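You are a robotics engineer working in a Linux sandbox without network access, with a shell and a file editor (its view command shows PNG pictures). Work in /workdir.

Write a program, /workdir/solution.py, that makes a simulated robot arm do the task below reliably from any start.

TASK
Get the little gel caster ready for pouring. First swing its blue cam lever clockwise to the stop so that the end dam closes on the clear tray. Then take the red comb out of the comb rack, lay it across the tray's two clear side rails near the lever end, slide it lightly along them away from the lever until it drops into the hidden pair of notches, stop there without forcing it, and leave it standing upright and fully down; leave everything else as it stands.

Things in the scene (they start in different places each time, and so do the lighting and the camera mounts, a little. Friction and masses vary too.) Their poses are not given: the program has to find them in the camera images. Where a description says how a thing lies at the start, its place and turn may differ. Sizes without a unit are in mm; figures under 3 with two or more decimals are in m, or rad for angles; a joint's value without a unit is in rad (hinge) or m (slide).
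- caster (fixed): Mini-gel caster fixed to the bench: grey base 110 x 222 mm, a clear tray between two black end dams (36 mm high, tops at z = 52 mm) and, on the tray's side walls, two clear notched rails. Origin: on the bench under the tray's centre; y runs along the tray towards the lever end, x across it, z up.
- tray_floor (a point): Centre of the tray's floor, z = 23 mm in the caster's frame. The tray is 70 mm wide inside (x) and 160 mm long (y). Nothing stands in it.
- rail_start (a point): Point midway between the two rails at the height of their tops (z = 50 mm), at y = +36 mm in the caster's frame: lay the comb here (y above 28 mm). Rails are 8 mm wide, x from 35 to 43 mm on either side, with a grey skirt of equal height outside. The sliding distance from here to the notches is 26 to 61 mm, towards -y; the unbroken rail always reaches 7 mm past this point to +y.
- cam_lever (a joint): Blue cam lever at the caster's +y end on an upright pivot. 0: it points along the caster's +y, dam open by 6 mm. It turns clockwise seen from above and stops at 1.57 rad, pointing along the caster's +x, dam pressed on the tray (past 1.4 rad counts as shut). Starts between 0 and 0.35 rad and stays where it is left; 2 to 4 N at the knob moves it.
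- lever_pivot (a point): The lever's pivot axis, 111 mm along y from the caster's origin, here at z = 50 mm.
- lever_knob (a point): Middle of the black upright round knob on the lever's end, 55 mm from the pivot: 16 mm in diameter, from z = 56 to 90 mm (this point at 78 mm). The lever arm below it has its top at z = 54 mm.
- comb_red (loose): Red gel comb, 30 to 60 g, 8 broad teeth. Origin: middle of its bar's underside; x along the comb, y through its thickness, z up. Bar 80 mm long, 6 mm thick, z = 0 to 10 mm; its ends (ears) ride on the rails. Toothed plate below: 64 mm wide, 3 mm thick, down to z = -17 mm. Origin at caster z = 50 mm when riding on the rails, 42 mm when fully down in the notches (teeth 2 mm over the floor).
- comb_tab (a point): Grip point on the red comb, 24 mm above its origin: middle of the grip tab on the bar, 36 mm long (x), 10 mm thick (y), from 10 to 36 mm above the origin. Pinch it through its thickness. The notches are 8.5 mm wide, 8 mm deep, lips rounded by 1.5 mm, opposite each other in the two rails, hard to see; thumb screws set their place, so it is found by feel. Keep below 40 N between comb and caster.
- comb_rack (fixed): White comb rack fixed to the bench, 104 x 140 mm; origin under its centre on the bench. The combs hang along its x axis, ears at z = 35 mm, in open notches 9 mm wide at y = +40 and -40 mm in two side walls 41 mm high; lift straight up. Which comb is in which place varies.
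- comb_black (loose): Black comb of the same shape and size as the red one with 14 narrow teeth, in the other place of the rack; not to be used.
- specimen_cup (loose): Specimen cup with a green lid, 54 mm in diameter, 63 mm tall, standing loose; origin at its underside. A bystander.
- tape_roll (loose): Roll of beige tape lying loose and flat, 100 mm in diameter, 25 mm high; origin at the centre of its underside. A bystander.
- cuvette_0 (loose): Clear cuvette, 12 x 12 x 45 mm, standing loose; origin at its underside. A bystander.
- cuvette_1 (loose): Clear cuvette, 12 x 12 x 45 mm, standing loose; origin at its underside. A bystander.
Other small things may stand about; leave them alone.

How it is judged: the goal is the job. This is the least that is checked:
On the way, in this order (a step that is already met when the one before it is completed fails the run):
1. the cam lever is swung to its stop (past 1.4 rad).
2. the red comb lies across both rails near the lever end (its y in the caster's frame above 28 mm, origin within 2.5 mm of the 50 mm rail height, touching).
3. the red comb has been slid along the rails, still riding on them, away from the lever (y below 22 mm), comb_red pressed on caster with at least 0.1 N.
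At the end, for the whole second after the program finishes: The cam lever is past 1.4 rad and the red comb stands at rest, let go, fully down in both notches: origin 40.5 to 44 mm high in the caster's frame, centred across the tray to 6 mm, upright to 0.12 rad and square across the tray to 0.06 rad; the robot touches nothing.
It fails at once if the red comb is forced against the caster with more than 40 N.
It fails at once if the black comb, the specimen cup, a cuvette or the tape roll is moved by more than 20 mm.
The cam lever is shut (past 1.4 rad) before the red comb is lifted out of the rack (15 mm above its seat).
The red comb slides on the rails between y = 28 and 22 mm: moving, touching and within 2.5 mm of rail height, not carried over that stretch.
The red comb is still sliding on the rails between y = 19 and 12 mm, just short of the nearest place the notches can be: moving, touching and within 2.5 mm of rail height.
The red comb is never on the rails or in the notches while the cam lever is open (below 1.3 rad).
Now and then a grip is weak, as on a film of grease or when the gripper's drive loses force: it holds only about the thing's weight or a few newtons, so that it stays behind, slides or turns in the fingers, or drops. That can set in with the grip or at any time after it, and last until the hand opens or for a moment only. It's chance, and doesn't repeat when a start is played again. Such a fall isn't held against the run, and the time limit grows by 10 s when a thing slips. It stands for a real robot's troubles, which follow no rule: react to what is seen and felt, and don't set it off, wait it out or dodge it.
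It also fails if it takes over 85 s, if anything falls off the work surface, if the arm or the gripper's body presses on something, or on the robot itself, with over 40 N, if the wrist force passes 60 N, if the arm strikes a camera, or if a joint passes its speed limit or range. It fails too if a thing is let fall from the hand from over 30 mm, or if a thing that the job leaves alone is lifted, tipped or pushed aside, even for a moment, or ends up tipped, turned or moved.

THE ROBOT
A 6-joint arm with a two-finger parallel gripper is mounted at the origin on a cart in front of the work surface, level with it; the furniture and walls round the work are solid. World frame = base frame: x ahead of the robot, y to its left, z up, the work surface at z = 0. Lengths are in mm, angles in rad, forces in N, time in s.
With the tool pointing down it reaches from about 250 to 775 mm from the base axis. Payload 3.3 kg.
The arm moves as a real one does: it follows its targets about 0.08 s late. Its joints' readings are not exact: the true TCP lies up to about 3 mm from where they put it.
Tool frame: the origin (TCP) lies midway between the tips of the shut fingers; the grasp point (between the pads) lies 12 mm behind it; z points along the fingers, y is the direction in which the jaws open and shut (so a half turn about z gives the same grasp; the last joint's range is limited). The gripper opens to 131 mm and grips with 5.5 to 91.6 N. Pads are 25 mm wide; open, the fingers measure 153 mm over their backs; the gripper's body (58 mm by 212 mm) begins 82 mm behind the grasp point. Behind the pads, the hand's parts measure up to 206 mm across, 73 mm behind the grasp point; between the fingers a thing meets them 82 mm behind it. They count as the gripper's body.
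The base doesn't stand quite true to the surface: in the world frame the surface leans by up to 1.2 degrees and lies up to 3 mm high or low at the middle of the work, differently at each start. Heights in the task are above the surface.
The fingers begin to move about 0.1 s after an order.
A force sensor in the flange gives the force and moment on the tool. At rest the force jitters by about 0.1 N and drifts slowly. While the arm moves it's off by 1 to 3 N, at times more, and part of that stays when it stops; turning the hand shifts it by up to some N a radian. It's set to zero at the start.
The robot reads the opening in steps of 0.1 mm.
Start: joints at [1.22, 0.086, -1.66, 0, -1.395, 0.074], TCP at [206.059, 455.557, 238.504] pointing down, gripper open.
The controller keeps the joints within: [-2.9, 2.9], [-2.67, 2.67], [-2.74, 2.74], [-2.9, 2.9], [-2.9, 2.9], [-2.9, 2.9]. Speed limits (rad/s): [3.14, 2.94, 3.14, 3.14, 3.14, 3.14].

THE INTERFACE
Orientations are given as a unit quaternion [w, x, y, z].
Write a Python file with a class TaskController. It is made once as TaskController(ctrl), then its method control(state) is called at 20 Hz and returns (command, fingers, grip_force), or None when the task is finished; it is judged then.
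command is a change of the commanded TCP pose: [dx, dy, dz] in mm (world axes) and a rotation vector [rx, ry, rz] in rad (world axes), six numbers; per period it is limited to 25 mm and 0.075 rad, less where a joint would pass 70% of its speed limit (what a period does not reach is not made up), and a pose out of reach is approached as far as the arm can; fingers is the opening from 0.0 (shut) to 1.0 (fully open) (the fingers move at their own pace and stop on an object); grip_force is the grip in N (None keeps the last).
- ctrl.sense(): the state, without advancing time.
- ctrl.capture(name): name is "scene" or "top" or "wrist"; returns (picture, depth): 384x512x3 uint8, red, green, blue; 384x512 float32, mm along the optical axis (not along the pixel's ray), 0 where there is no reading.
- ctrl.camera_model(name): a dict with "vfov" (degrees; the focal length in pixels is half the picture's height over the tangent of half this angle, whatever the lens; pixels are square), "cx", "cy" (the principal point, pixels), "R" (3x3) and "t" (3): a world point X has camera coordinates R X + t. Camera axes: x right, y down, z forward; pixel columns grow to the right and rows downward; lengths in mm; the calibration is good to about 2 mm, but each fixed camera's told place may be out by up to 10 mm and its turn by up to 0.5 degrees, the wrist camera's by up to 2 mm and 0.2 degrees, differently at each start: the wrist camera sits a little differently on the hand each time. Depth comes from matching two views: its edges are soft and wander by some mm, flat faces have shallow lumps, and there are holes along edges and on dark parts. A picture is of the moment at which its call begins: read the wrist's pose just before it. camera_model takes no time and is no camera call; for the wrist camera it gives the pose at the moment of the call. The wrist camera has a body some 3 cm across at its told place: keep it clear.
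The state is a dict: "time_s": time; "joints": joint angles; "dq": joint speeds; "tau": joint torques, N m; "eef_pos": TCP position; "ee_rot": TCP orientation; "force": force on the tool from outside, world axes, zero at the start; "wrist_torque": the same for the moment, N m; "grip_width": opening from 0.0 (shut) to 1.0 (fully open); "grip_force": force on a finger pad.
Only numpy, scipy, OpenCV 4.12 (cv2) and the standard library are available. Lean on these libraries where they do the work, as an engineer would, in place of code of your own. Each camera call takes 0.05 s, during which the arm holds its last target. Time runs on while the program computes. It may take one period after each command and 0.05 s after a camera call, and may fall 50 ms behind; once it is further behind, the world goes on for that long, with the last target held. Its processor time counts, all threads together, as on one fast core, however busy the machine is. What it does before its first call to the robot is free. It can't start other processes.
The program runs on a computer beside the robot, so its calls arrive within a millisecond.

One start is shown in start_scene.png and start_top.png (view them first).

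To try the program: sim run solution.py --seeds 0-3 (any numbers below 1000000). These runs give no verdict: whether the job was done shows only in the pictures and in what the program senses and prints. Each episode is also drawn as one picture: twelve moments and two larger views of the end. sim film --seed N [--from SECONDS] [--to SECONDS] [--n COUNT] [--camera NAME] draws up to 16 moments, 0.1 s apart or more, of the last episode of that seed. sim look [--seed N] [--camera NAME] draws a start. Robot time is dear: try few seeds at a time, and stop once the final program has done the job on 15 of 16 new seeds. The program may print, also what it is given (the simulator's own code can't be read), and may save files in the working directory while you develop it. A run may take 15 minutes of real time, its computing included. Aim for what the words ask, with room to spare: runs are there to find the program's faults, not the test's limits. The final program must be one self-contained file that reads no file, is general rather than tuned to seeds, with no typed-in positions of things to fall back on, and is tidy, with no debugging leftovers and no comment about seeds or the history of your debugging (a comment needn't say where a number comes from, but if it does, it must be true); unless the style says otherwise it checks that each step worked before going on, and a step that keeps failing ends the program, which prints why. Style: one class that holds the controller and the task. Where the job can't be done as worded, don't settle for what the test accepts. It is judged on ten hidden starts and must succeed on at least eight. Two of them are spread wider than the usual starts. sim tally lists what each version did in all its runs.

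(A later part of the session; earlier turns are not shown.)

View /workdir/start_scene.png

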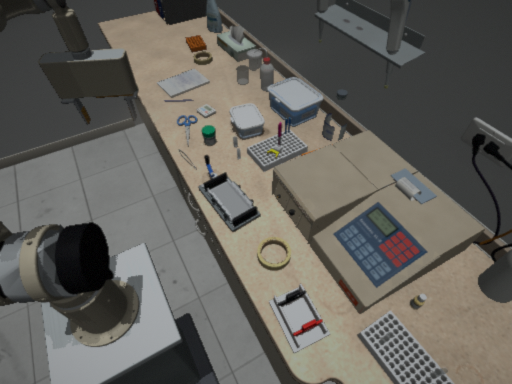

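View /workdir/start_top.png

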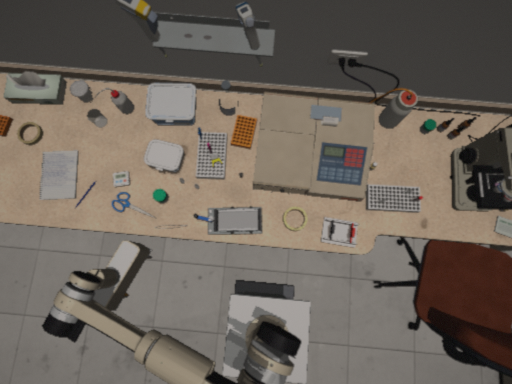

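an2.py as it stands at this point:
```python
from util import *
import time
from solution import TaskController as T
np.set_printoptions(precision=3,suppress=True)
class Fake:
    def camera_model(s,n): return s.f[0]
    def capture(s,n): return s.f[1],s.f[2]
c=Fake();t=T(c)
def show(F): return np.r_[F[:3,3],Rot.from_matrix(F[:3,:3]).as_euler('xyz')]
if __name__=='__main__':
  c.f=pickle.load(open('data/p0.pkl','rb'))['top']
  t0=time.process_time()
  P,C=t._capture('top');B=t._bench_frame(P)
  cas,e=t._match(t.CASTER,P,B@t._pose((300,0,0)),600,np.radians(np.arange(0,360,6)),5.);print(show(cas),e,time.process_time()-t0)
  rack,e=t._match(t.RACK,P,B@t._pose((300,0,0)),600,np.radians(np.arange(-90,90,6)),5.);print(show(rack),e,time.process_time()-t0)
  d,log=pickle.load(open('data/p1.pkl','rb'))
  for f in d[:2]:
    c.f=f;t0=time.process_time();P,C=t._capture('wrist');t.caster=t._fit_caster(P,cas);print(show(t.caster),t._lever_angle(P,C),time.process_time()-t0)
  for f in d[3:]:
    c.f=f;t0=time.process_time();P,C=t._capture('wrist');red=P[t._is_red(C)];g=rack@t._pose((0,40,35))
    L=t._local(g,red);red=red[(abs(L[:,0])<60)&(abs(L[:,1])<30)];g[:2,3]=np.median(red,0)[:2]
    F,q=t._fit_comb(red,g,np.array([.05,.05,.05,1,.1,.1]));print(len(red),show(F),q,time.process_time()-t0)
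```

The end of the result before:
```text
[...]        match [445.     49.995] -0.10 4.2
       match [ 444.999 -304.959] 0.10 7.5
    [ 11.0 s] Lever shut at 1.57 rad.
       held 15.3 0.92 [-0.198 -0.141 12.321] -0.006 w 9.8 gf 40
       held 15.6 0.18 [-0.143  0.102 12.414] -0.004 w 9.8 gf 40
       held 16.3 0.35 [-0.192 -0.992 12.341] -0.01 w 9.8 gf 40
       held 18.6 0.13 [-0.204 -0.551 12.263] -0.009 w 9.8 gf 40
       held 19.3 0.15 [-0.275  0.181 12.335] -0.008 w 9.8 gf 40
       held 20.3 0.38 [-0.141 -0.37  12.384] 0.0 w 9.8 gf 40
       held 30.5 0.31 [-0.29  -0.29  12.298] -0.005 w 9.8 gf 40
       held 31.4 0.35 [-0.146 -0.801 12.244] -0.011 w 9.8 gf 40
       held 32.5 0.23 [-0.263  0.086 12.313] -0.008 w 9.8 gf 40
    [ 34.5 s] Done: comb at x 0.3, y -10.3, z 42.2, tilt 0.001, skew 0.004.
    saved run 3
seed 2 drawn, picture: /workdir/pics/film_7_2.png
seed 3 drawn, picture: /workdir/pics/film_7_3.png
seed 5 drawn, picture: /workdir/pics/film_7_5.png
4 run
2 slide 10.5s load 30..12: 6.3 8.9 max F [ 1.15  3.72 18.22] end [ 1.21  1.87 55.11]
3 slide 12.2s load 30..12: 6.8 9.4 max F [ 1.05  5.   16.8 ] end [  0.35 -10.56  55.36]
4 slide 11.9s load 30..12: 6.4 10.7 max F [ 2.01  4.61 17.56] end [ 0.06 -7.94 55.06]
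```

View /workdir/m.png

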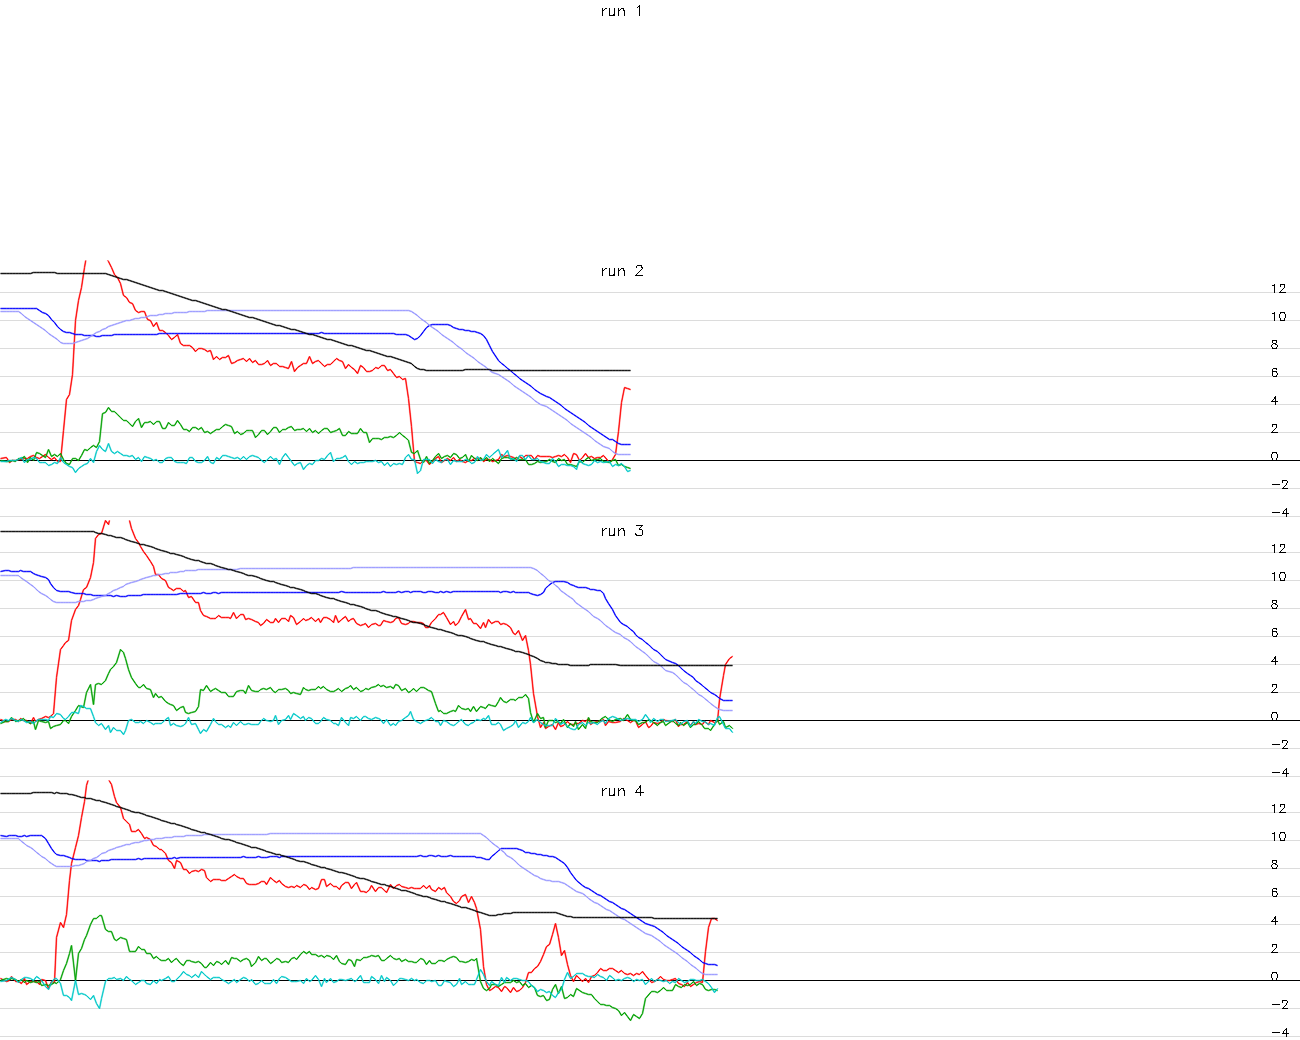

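```bash
cd /workdir; cat > an4.py <<'E'
from an2 import *
np.set_printoptions(precision=2,suppress=True,linewidth=190)
fr,log=pickle.load(open('data/run3.pkl','rb'))
L=[l for l in log if '_slide' in l[3]];cas=L[0][2];R=cas[:3,:3];zero=L[5][0]['force'];q0=L[5][0]['joints']
for l in L[4:75:2]+L[170:215:2]:
    s=l[0];print('%.2f'%s['time_s'],t._local(cas,l[1][:3,3]),t._local(cas,s['eef_pos']),(s['force']-zero)@R,(s['joints']-q0)*1000,s['tau'][:3])
fr,log=pickle.load(open('data/run1.pkl','rb'))
m,p,z=fr[0][:3]
a=cv2.resize(p[150:260,160:420,::-1],None,fx=5,fy=5,interpolation=cv2.INTER_CUBIC);b=cv2.resize(hm(m,z)[150:260,160:420],None,fx=5,fy=5,interpolation=0)
cv2.imwrite('m.png',np.vstack([a,b]))
E
python3 an4.py
```

View /workdir/m.png

```text
20.53 [ 0.18 37.18 64.34] [ 0.3  37.39 64.64] [ 0.07 -0.12  0.16] [ 0.01  0.01  0.04 -0.02 -0.03  0.01] [  6.69 -14.8   10.07]
20.63 [ 0.18 37.18 64.18] [ 0.31 37.4  64.65] [ 0.09 -0.02  0.24] [ 0.01 -0.    0.04  0.01 -0.01 -0.01] [  6.69 -15.53   9.89]
20.73 [ 0.18 37.18 63.86] [ 0.3  37.39 64.64] [-0.07 -0.08  0.07] [ 0.02 -0.    0.02 -0.02 -0.01 -0.02] [  6.71 -14.29   9.26]
20.83 [ 0.18 37.18 63.53] [ 0.44 37.44 64.48] [-0.15 -0.07  0.3 ] [ 0.02 -0.01 -0.39  0.01  1.13  0.01] [  6.77 -12.23  10.12]
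20.93 [ 0.18 37.18 63.21] [ 0.37 37.41 64.29] [ 0.14 -0.03  0.17] [ 0.03 -0.01 -0.87 -0.01  1.76  0.01] [ 6.82 -9.59 10.21]
21.03 [ 0.18 37.18 62.9 ] [ 0.5  37.45 64.18] [ 0.09 -0.14  0.39] [ 0.02  0.06 -1.07  0.    2.54  0.01] [ 6.91 -7.57 10.  ]
21.13 [ 0.18 37.18 62.59] [ 0.47 37.42 63.75] [ 0.36 -0.62  0.36] [ 0.03  0.86 -1.26 -0.02  3.25 -0.01] [ 6.98 -9.01 10.01]
21.23 [ 0.18 36.88 62.41] [ 0.42 37.39 63.28] [ 0.56 -0.37  3.15] [ 0.03  1.75 -1.43 -0.01  3.94 -0.02] [ 7.08 -8.88  9.67]
21.33 [ 0.18 36.28 62.41] [ 0.44 37.39 63.18] [0.19 0.   5.39] [ 0.02  1.98 -1.42 -0.01  4.13 -0.24] [ 3.76 -8.41  8.62]
21.43 [ 0.18 35.68 62.41] [ 0.43 37.44 63.16] [ 0.33 -0.22  5.77] [ 0.02  1.97 -1.45  0.17  4.23 -1.61] [-0.46 -9.7   7.67]
21.53 [ 0.18 35.08 62.42] [ 0.44 37.45 63.06] [0.59 0.72 7.99] [ 0.03  1.95 -1.72  0.19  4.71 -2.8 ] [ -3.78 -11.09   7.1 ]
21.63 [ 0.18 34.48 62.46] [ 0.45 37.47 63.04] [1.11 0.97 8.69] [ 0.01  1.93 -1.8   0.26  4.9  -3.99] [ -6.79 -12.62   6.49]
21.73 [ 0.18 33.88 62.51] [ 0.43 37.47 62.98] [0.88 1.99 9.59] [-0.04  1.94 -1.94  0.39  5.08 -5.22] [ -8.55 -14.26   5.93]
21.83 [ 0.18 33.28 62.61] [ 0.41 37.26 62.93] [ 0.3   1.13 11.35] [-0.88  1.92 -2.04  1.04  5.13 -6.73] [ -7.95 -16.05   5.74]
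21.93 [ 0.18 32.68 62.76] [ 0.47 36.75 62.88] [-0.33  2.64 13.34] [-2.01  1.9  -2.2   1.08  5.16 -7.95] [ -8.64 -18.14   5.01]
22.03 [ 0.18 32.08 62.93] [ 0.59 36.25 62.89] [-0.58  2.87 14.41] [-3.15  1.89 -2.22  1.1   5.13 -9.22] [ -8.83 -20.49   4.61]
22.13 [ 0.18 31.48 63.11] [ 0.69 35.72 62.86] [-0.8   3.65 14.82] [ -4.31   1.88  -2.33   1.11   5.16 -10.5 ] [ -9.01 -22.91   4.2 ]
22.23 [ 0.18 30.88 63.32] [ 0.81 35.21 62.86] [-0.68  4.12 15.7 ] [ -5.52   1.85  -2.38   1.2    5.17 -11.74] [ -9.15 -25.46   3.82]
22.33 [ 0.18 30.28 63.56] [ 0.86 34.85 62.83] [-0.97  4.81 16.91] [ -6.66   1.87  -2.4    1.76   5.16 -13.01] [ -9.42 -28.13   3.38]
22.43 [ 0.18 29.68 63.77] [ 0.95 34.25 62.89] [ 0.02  3.59 14.71] [ -7.95   1.52  -2.68   1.71   5.18 -14.3 ] [ -8.93 -27.92   3.96]
22.53 [ 0.18 29.08 63.92] [ 0.89 33.52 62.9 ] [-0.09  2.63 13.1 ] [ -9.42   1.02  -3.26   1.7    5.16 -15.59] [ -8.54 -28.29   4.59]
22.63 [ 0.18 28.48 64.06] [ 0.86 32.84 62.92] [-0.    2.35 12.47] [-10.8    0.54  -3.79   1.69   5.19 -16.85] [ -8.43 -28.72   4.98]
22.73 [ 0.18 27.88 64.18] [ 0.83 32.2  62.94] [ 0.02  2.27 11.83] [-12.14   0.11  -4.26   1.71   5.17 -18.11] [ -8.3  -29.09   5.32]
22.83 [ 0.18 27.28 64.29] [ 0.79 31.54 62.94] [-0.28  1.66 11.06] [-13.46  -0.29  -4.77   1.66   5.17 -19.4 ] [ -8.18 -29.39   5.63]
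22.93 [ 0.18 26.68 64.37] [ 0.77 30.9  62.97] [-0.19  1.63 10.48] [-14.78  -0.76  -5.24   1.69   5.15 -20.67] [ -8.07 -29.62   5.9 ]
23.03 [ 0.18 26.08 64.45] [ 0.75 30.26 62.98] [ 0.1   1.35 10.1 ] [-16.09  -1.12  -5.68   1.65   5.16 -21.95] [ -7.98 -29.84   6.11]
23.13 [ 0.18 25.48 64.5 ] [ 0.72 29.62 62.98] [-0.28  1.13  9.47] [-17.42  -1.49  -6.14   1.66   5.15 -23.24] [ -7.88 -30.     6.29]
23.23 [ 0.18 24.88 64.56] [ 0.71 28.99 63.  ] [-0.28  0.73  9.47] [-18.74  -1.88  -6.56   1.66   5.15 -24.54] [ -7.81 -30.15   6.45]
23.33 [ 0.18 24.28 64.62] [ 0.71 28.37 63.01] [-0.28  0.99  9.31] [-20.03  -2.25  -6.97   1.66   5.16 -25.81] [ -7.72 -30.3    6.6 ]
23.43 [ 0.18 23.68 64.67] [ 0.69 27.72 63.02] [0.24 0.51 8.85] [-21.37  -2.62  -7.39   1.66   5.12 -27.08] [ -7.62 -30.42   6.75]
23.53 [ 0.18 23.08 64.71] [ 0.66 27.08 63.03] [-0.19  0.62  8.5 ] [-22.69  -2.98  -7.84   1.65   5.13 -28.36] [ -7.53 -30.51   6.88]
23.63 [ 0.18 22.48 64.73] [ 0.67 26.54 63.05] [-0.88  2.2   7.95] [-23.86  -3.34  -8.19   1.71   5.16 -29.36] [ -8.53 -30.55   6.73]
23.73 [ 0.18 21.88 64.74] [ 0.66 26.04 63.06] [-0.72  2.46  7.48] [-24.93  -3.65  -8.54   1.74   5.17 -30.65] [ -8.48 -30.68   6.76]
23.83 [ 0.18 21.28 64.75] [ 0.68 25.43 63.09] [0.21 2.19 7.36] [-26.21  -3.99  -8.89   1.72   5.18 -31.95] [ -8.34 -30.7    6.8 ]
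23.93 [ 0.18 20.68 64.76] [ 0.63 24.8  63.06] [-0.26  2.1   7.59] [-27.5   -4.26  -9.3    1.71   5.14 -33.28] [ -8.33 -30.69   6.81]
24.03 [ 0.18 20.08 64.77] [ 0.64 24.21 63.07] [-0.49  2.01  7.46] [-28.75  -4.58  -9.66   1.71   5.18 -34.55] [ -8.32 -30.7    6.82]
28.83 [ 0.18 -8.72 64.92] [ 0.29 -5.1  63.15] [-0.24  1.49  6.26] [-91.34 -17.38 -25.41   1.67   5.17 -97.59] [ -8.07 -30.69   7.32]
28.93 [ 0.18 -9.32 64.92] [ 0.25 -5.68 63.13] [-0.44  1.59  6.53] [-92.62 -17.6  -25.73   1.7    5.18 -98.91] [ -8.13 -30.74   7.35]
29.03 [ 0.18 -9.92 64.92] [ 0.23 -6.28 63.11] [-0.2   1.83  6.12] [ -93.91  -17.79  -26.02    1.71    5.18 -100.21] [ -8.19 -30.82   7.41]
29.13 [  0.18 -10.52  64.91] [ 0.16 -6.92 63.05] [0.26 0.57 4.07] [ -95.24  -17.95  -26.38    1.66    5.18 -101.63] [ -7.96 -31.14   7.71]
29.23 [  0.18 -10.63  64.68] [-0.11 -7.94 62.91] [0.11 0.51 0.32] [ -97.32  -18.42  -27.32    1.66    5.21 -102.99] [ -7.54 -34.85   9.66]
29.33 [  0.18 -10.63  64.33] [-0.3  -9.05 63.11] [-0.27  0.17 -0.1 ] [ -99.64  -19.82  -28.43    1.67    5.16 -103.55] [ -7.04 -33.48  10.57]
29.43 [  0.18 -10.63  63.97] [ 0.01 -9.59 63.62] [-0.34 -0.02 -0.38] [-101.04  -21.03  -28.51    1.68    5.15 -103.69] [ -7.2  -32.77  10.19]
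29.53 [  0.18 -10.63  63.61] [ 0.19 -9.95 63.86] [ 0.15 -0.14 -0.57] [-101.92  -21.57  -28.54    1.66    5.18 -103.71] [ -7.25 -32.88   9.93]
29.63 [  0.18 -10.63  63.27] [  0.25 -10.15  63.9 ] [-0.24 -0.21 -0.37] [-102.38  -21.64  -28.52    1.66    5.18 -103.75] [ -7.29 -32.39   9.46]
29.73 [  0.18 -10.63  62.92] [  0.14 -10.28  63.81] [-0.4  -0.48  0.02] [-102.61  -21.62  -28.73    1.65    5.18 -103.75] [ -7.34 -30.54   9.86]
29.83 [  0.18 -10.63  62.58] [ -0.17 -10.41  63.6 ] [-0.62 -0.43 -0.23] [-102.7   -21.6   -29.26    1.64    5.18 -103.77] [ -7.35 -27.93  10.18]
29.93 [  0.18 -10.63  62.23] [ -0.31 -10.45  63.5 ] [-0.24 -0.65 -0.11] [-102.73  -21.6   -29.51    1.68    5.18 -103.79] [ -7.38 -24.35  10.02]
30.03 [  0.18 -10.63  61.9 ] [ -0.3  -10.46  63.43] [-0.33 -0.55 -0.03] [-102.75  -21.61  -29.7     1.66    5.52 -103.81] [ -7.31 -20.05  10.05]
30.13 [  0.18 -10.63  61.57] [  0.23 -10.33  63.34] [-0.18 -0.11 -0.2 ] [-102.72  -21.59  -29.91    1.67    7.49 -103.79] [ -7.23 -14.97   9.99]
30.23 [  0.18 -10.63  61.24] [  0.51 -10.28  63.26] [-0.26 -0.18 -0.03] [-102.75  -21.61  -30.15    1.66    8.71 -103.79] [-7.12 -8.96  9.99]
30.33 [  0.18 -10.63  60.92] [  0.69 -10.23  63.02] [0.06 0.19 0.14] [-102.72  -21.29  -30.4     1.66    9.88 -103.83] [-7.01 -6.43  9.9 ]
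30.43 [  0.18 -10.63  60.57] [  0.58 -10.29  62.29] [0.17 0.05 0.02] [-102.74  -19.83  -30.63    1.65   10.85 -103.82] [-6.89 -8.11  9.95]
30.53 [  0.18 -10.63  60.24] [  0.37 -10.35  61.48] [ 0.25  0.02 -0.06] [-102.71  -18.28  -30.95    1.67   11.78 -103.82] [-6.74 -8.81 10.02]
30.68 [  0.18 -10.63  59.92] [  0.25 -10.41  60.81] [ 0.08 -0.    0.18] [-102.73  -17.    -31.2     1.66   12.68 -103.82] [-6.54 -8.31  9.92]
30.78 [  0.18 -10.63  59.58] [  0.31 -10.4   60.49] [ 0.09  0.08 -0.11] [-102.72  -16.4   -31.36    1.65   13.5  -103.83] [-6.35 -8.28  9.9 ]
30.88 [  0.18 -10.63  59.26] [  0.28 -10.41  60.11] [ 0.11 -0.05  0.07] [-102.72  -15.79  -31.63    1.67   14.29 -103.84] [-6.18 -8.38  9.94]
30.98 [  0.18 -10.63  58.9 ] [  0.25 -10.43  59.74] [ 0.15 -0.19 -0.21] [-102.72  -15.2   -31.93    1.68   15.08 -103.84] [-5.97 -8.34  9.93]
31.08 [  0.18 -10.63  58.56] [  0.27 -10.44  59.4 ] [ 0.19  0.09 -0.46] [-102.71  -14.63  -32.17    1.64   15.94 -103.86] [-5.75 -8.39  9.91]
```

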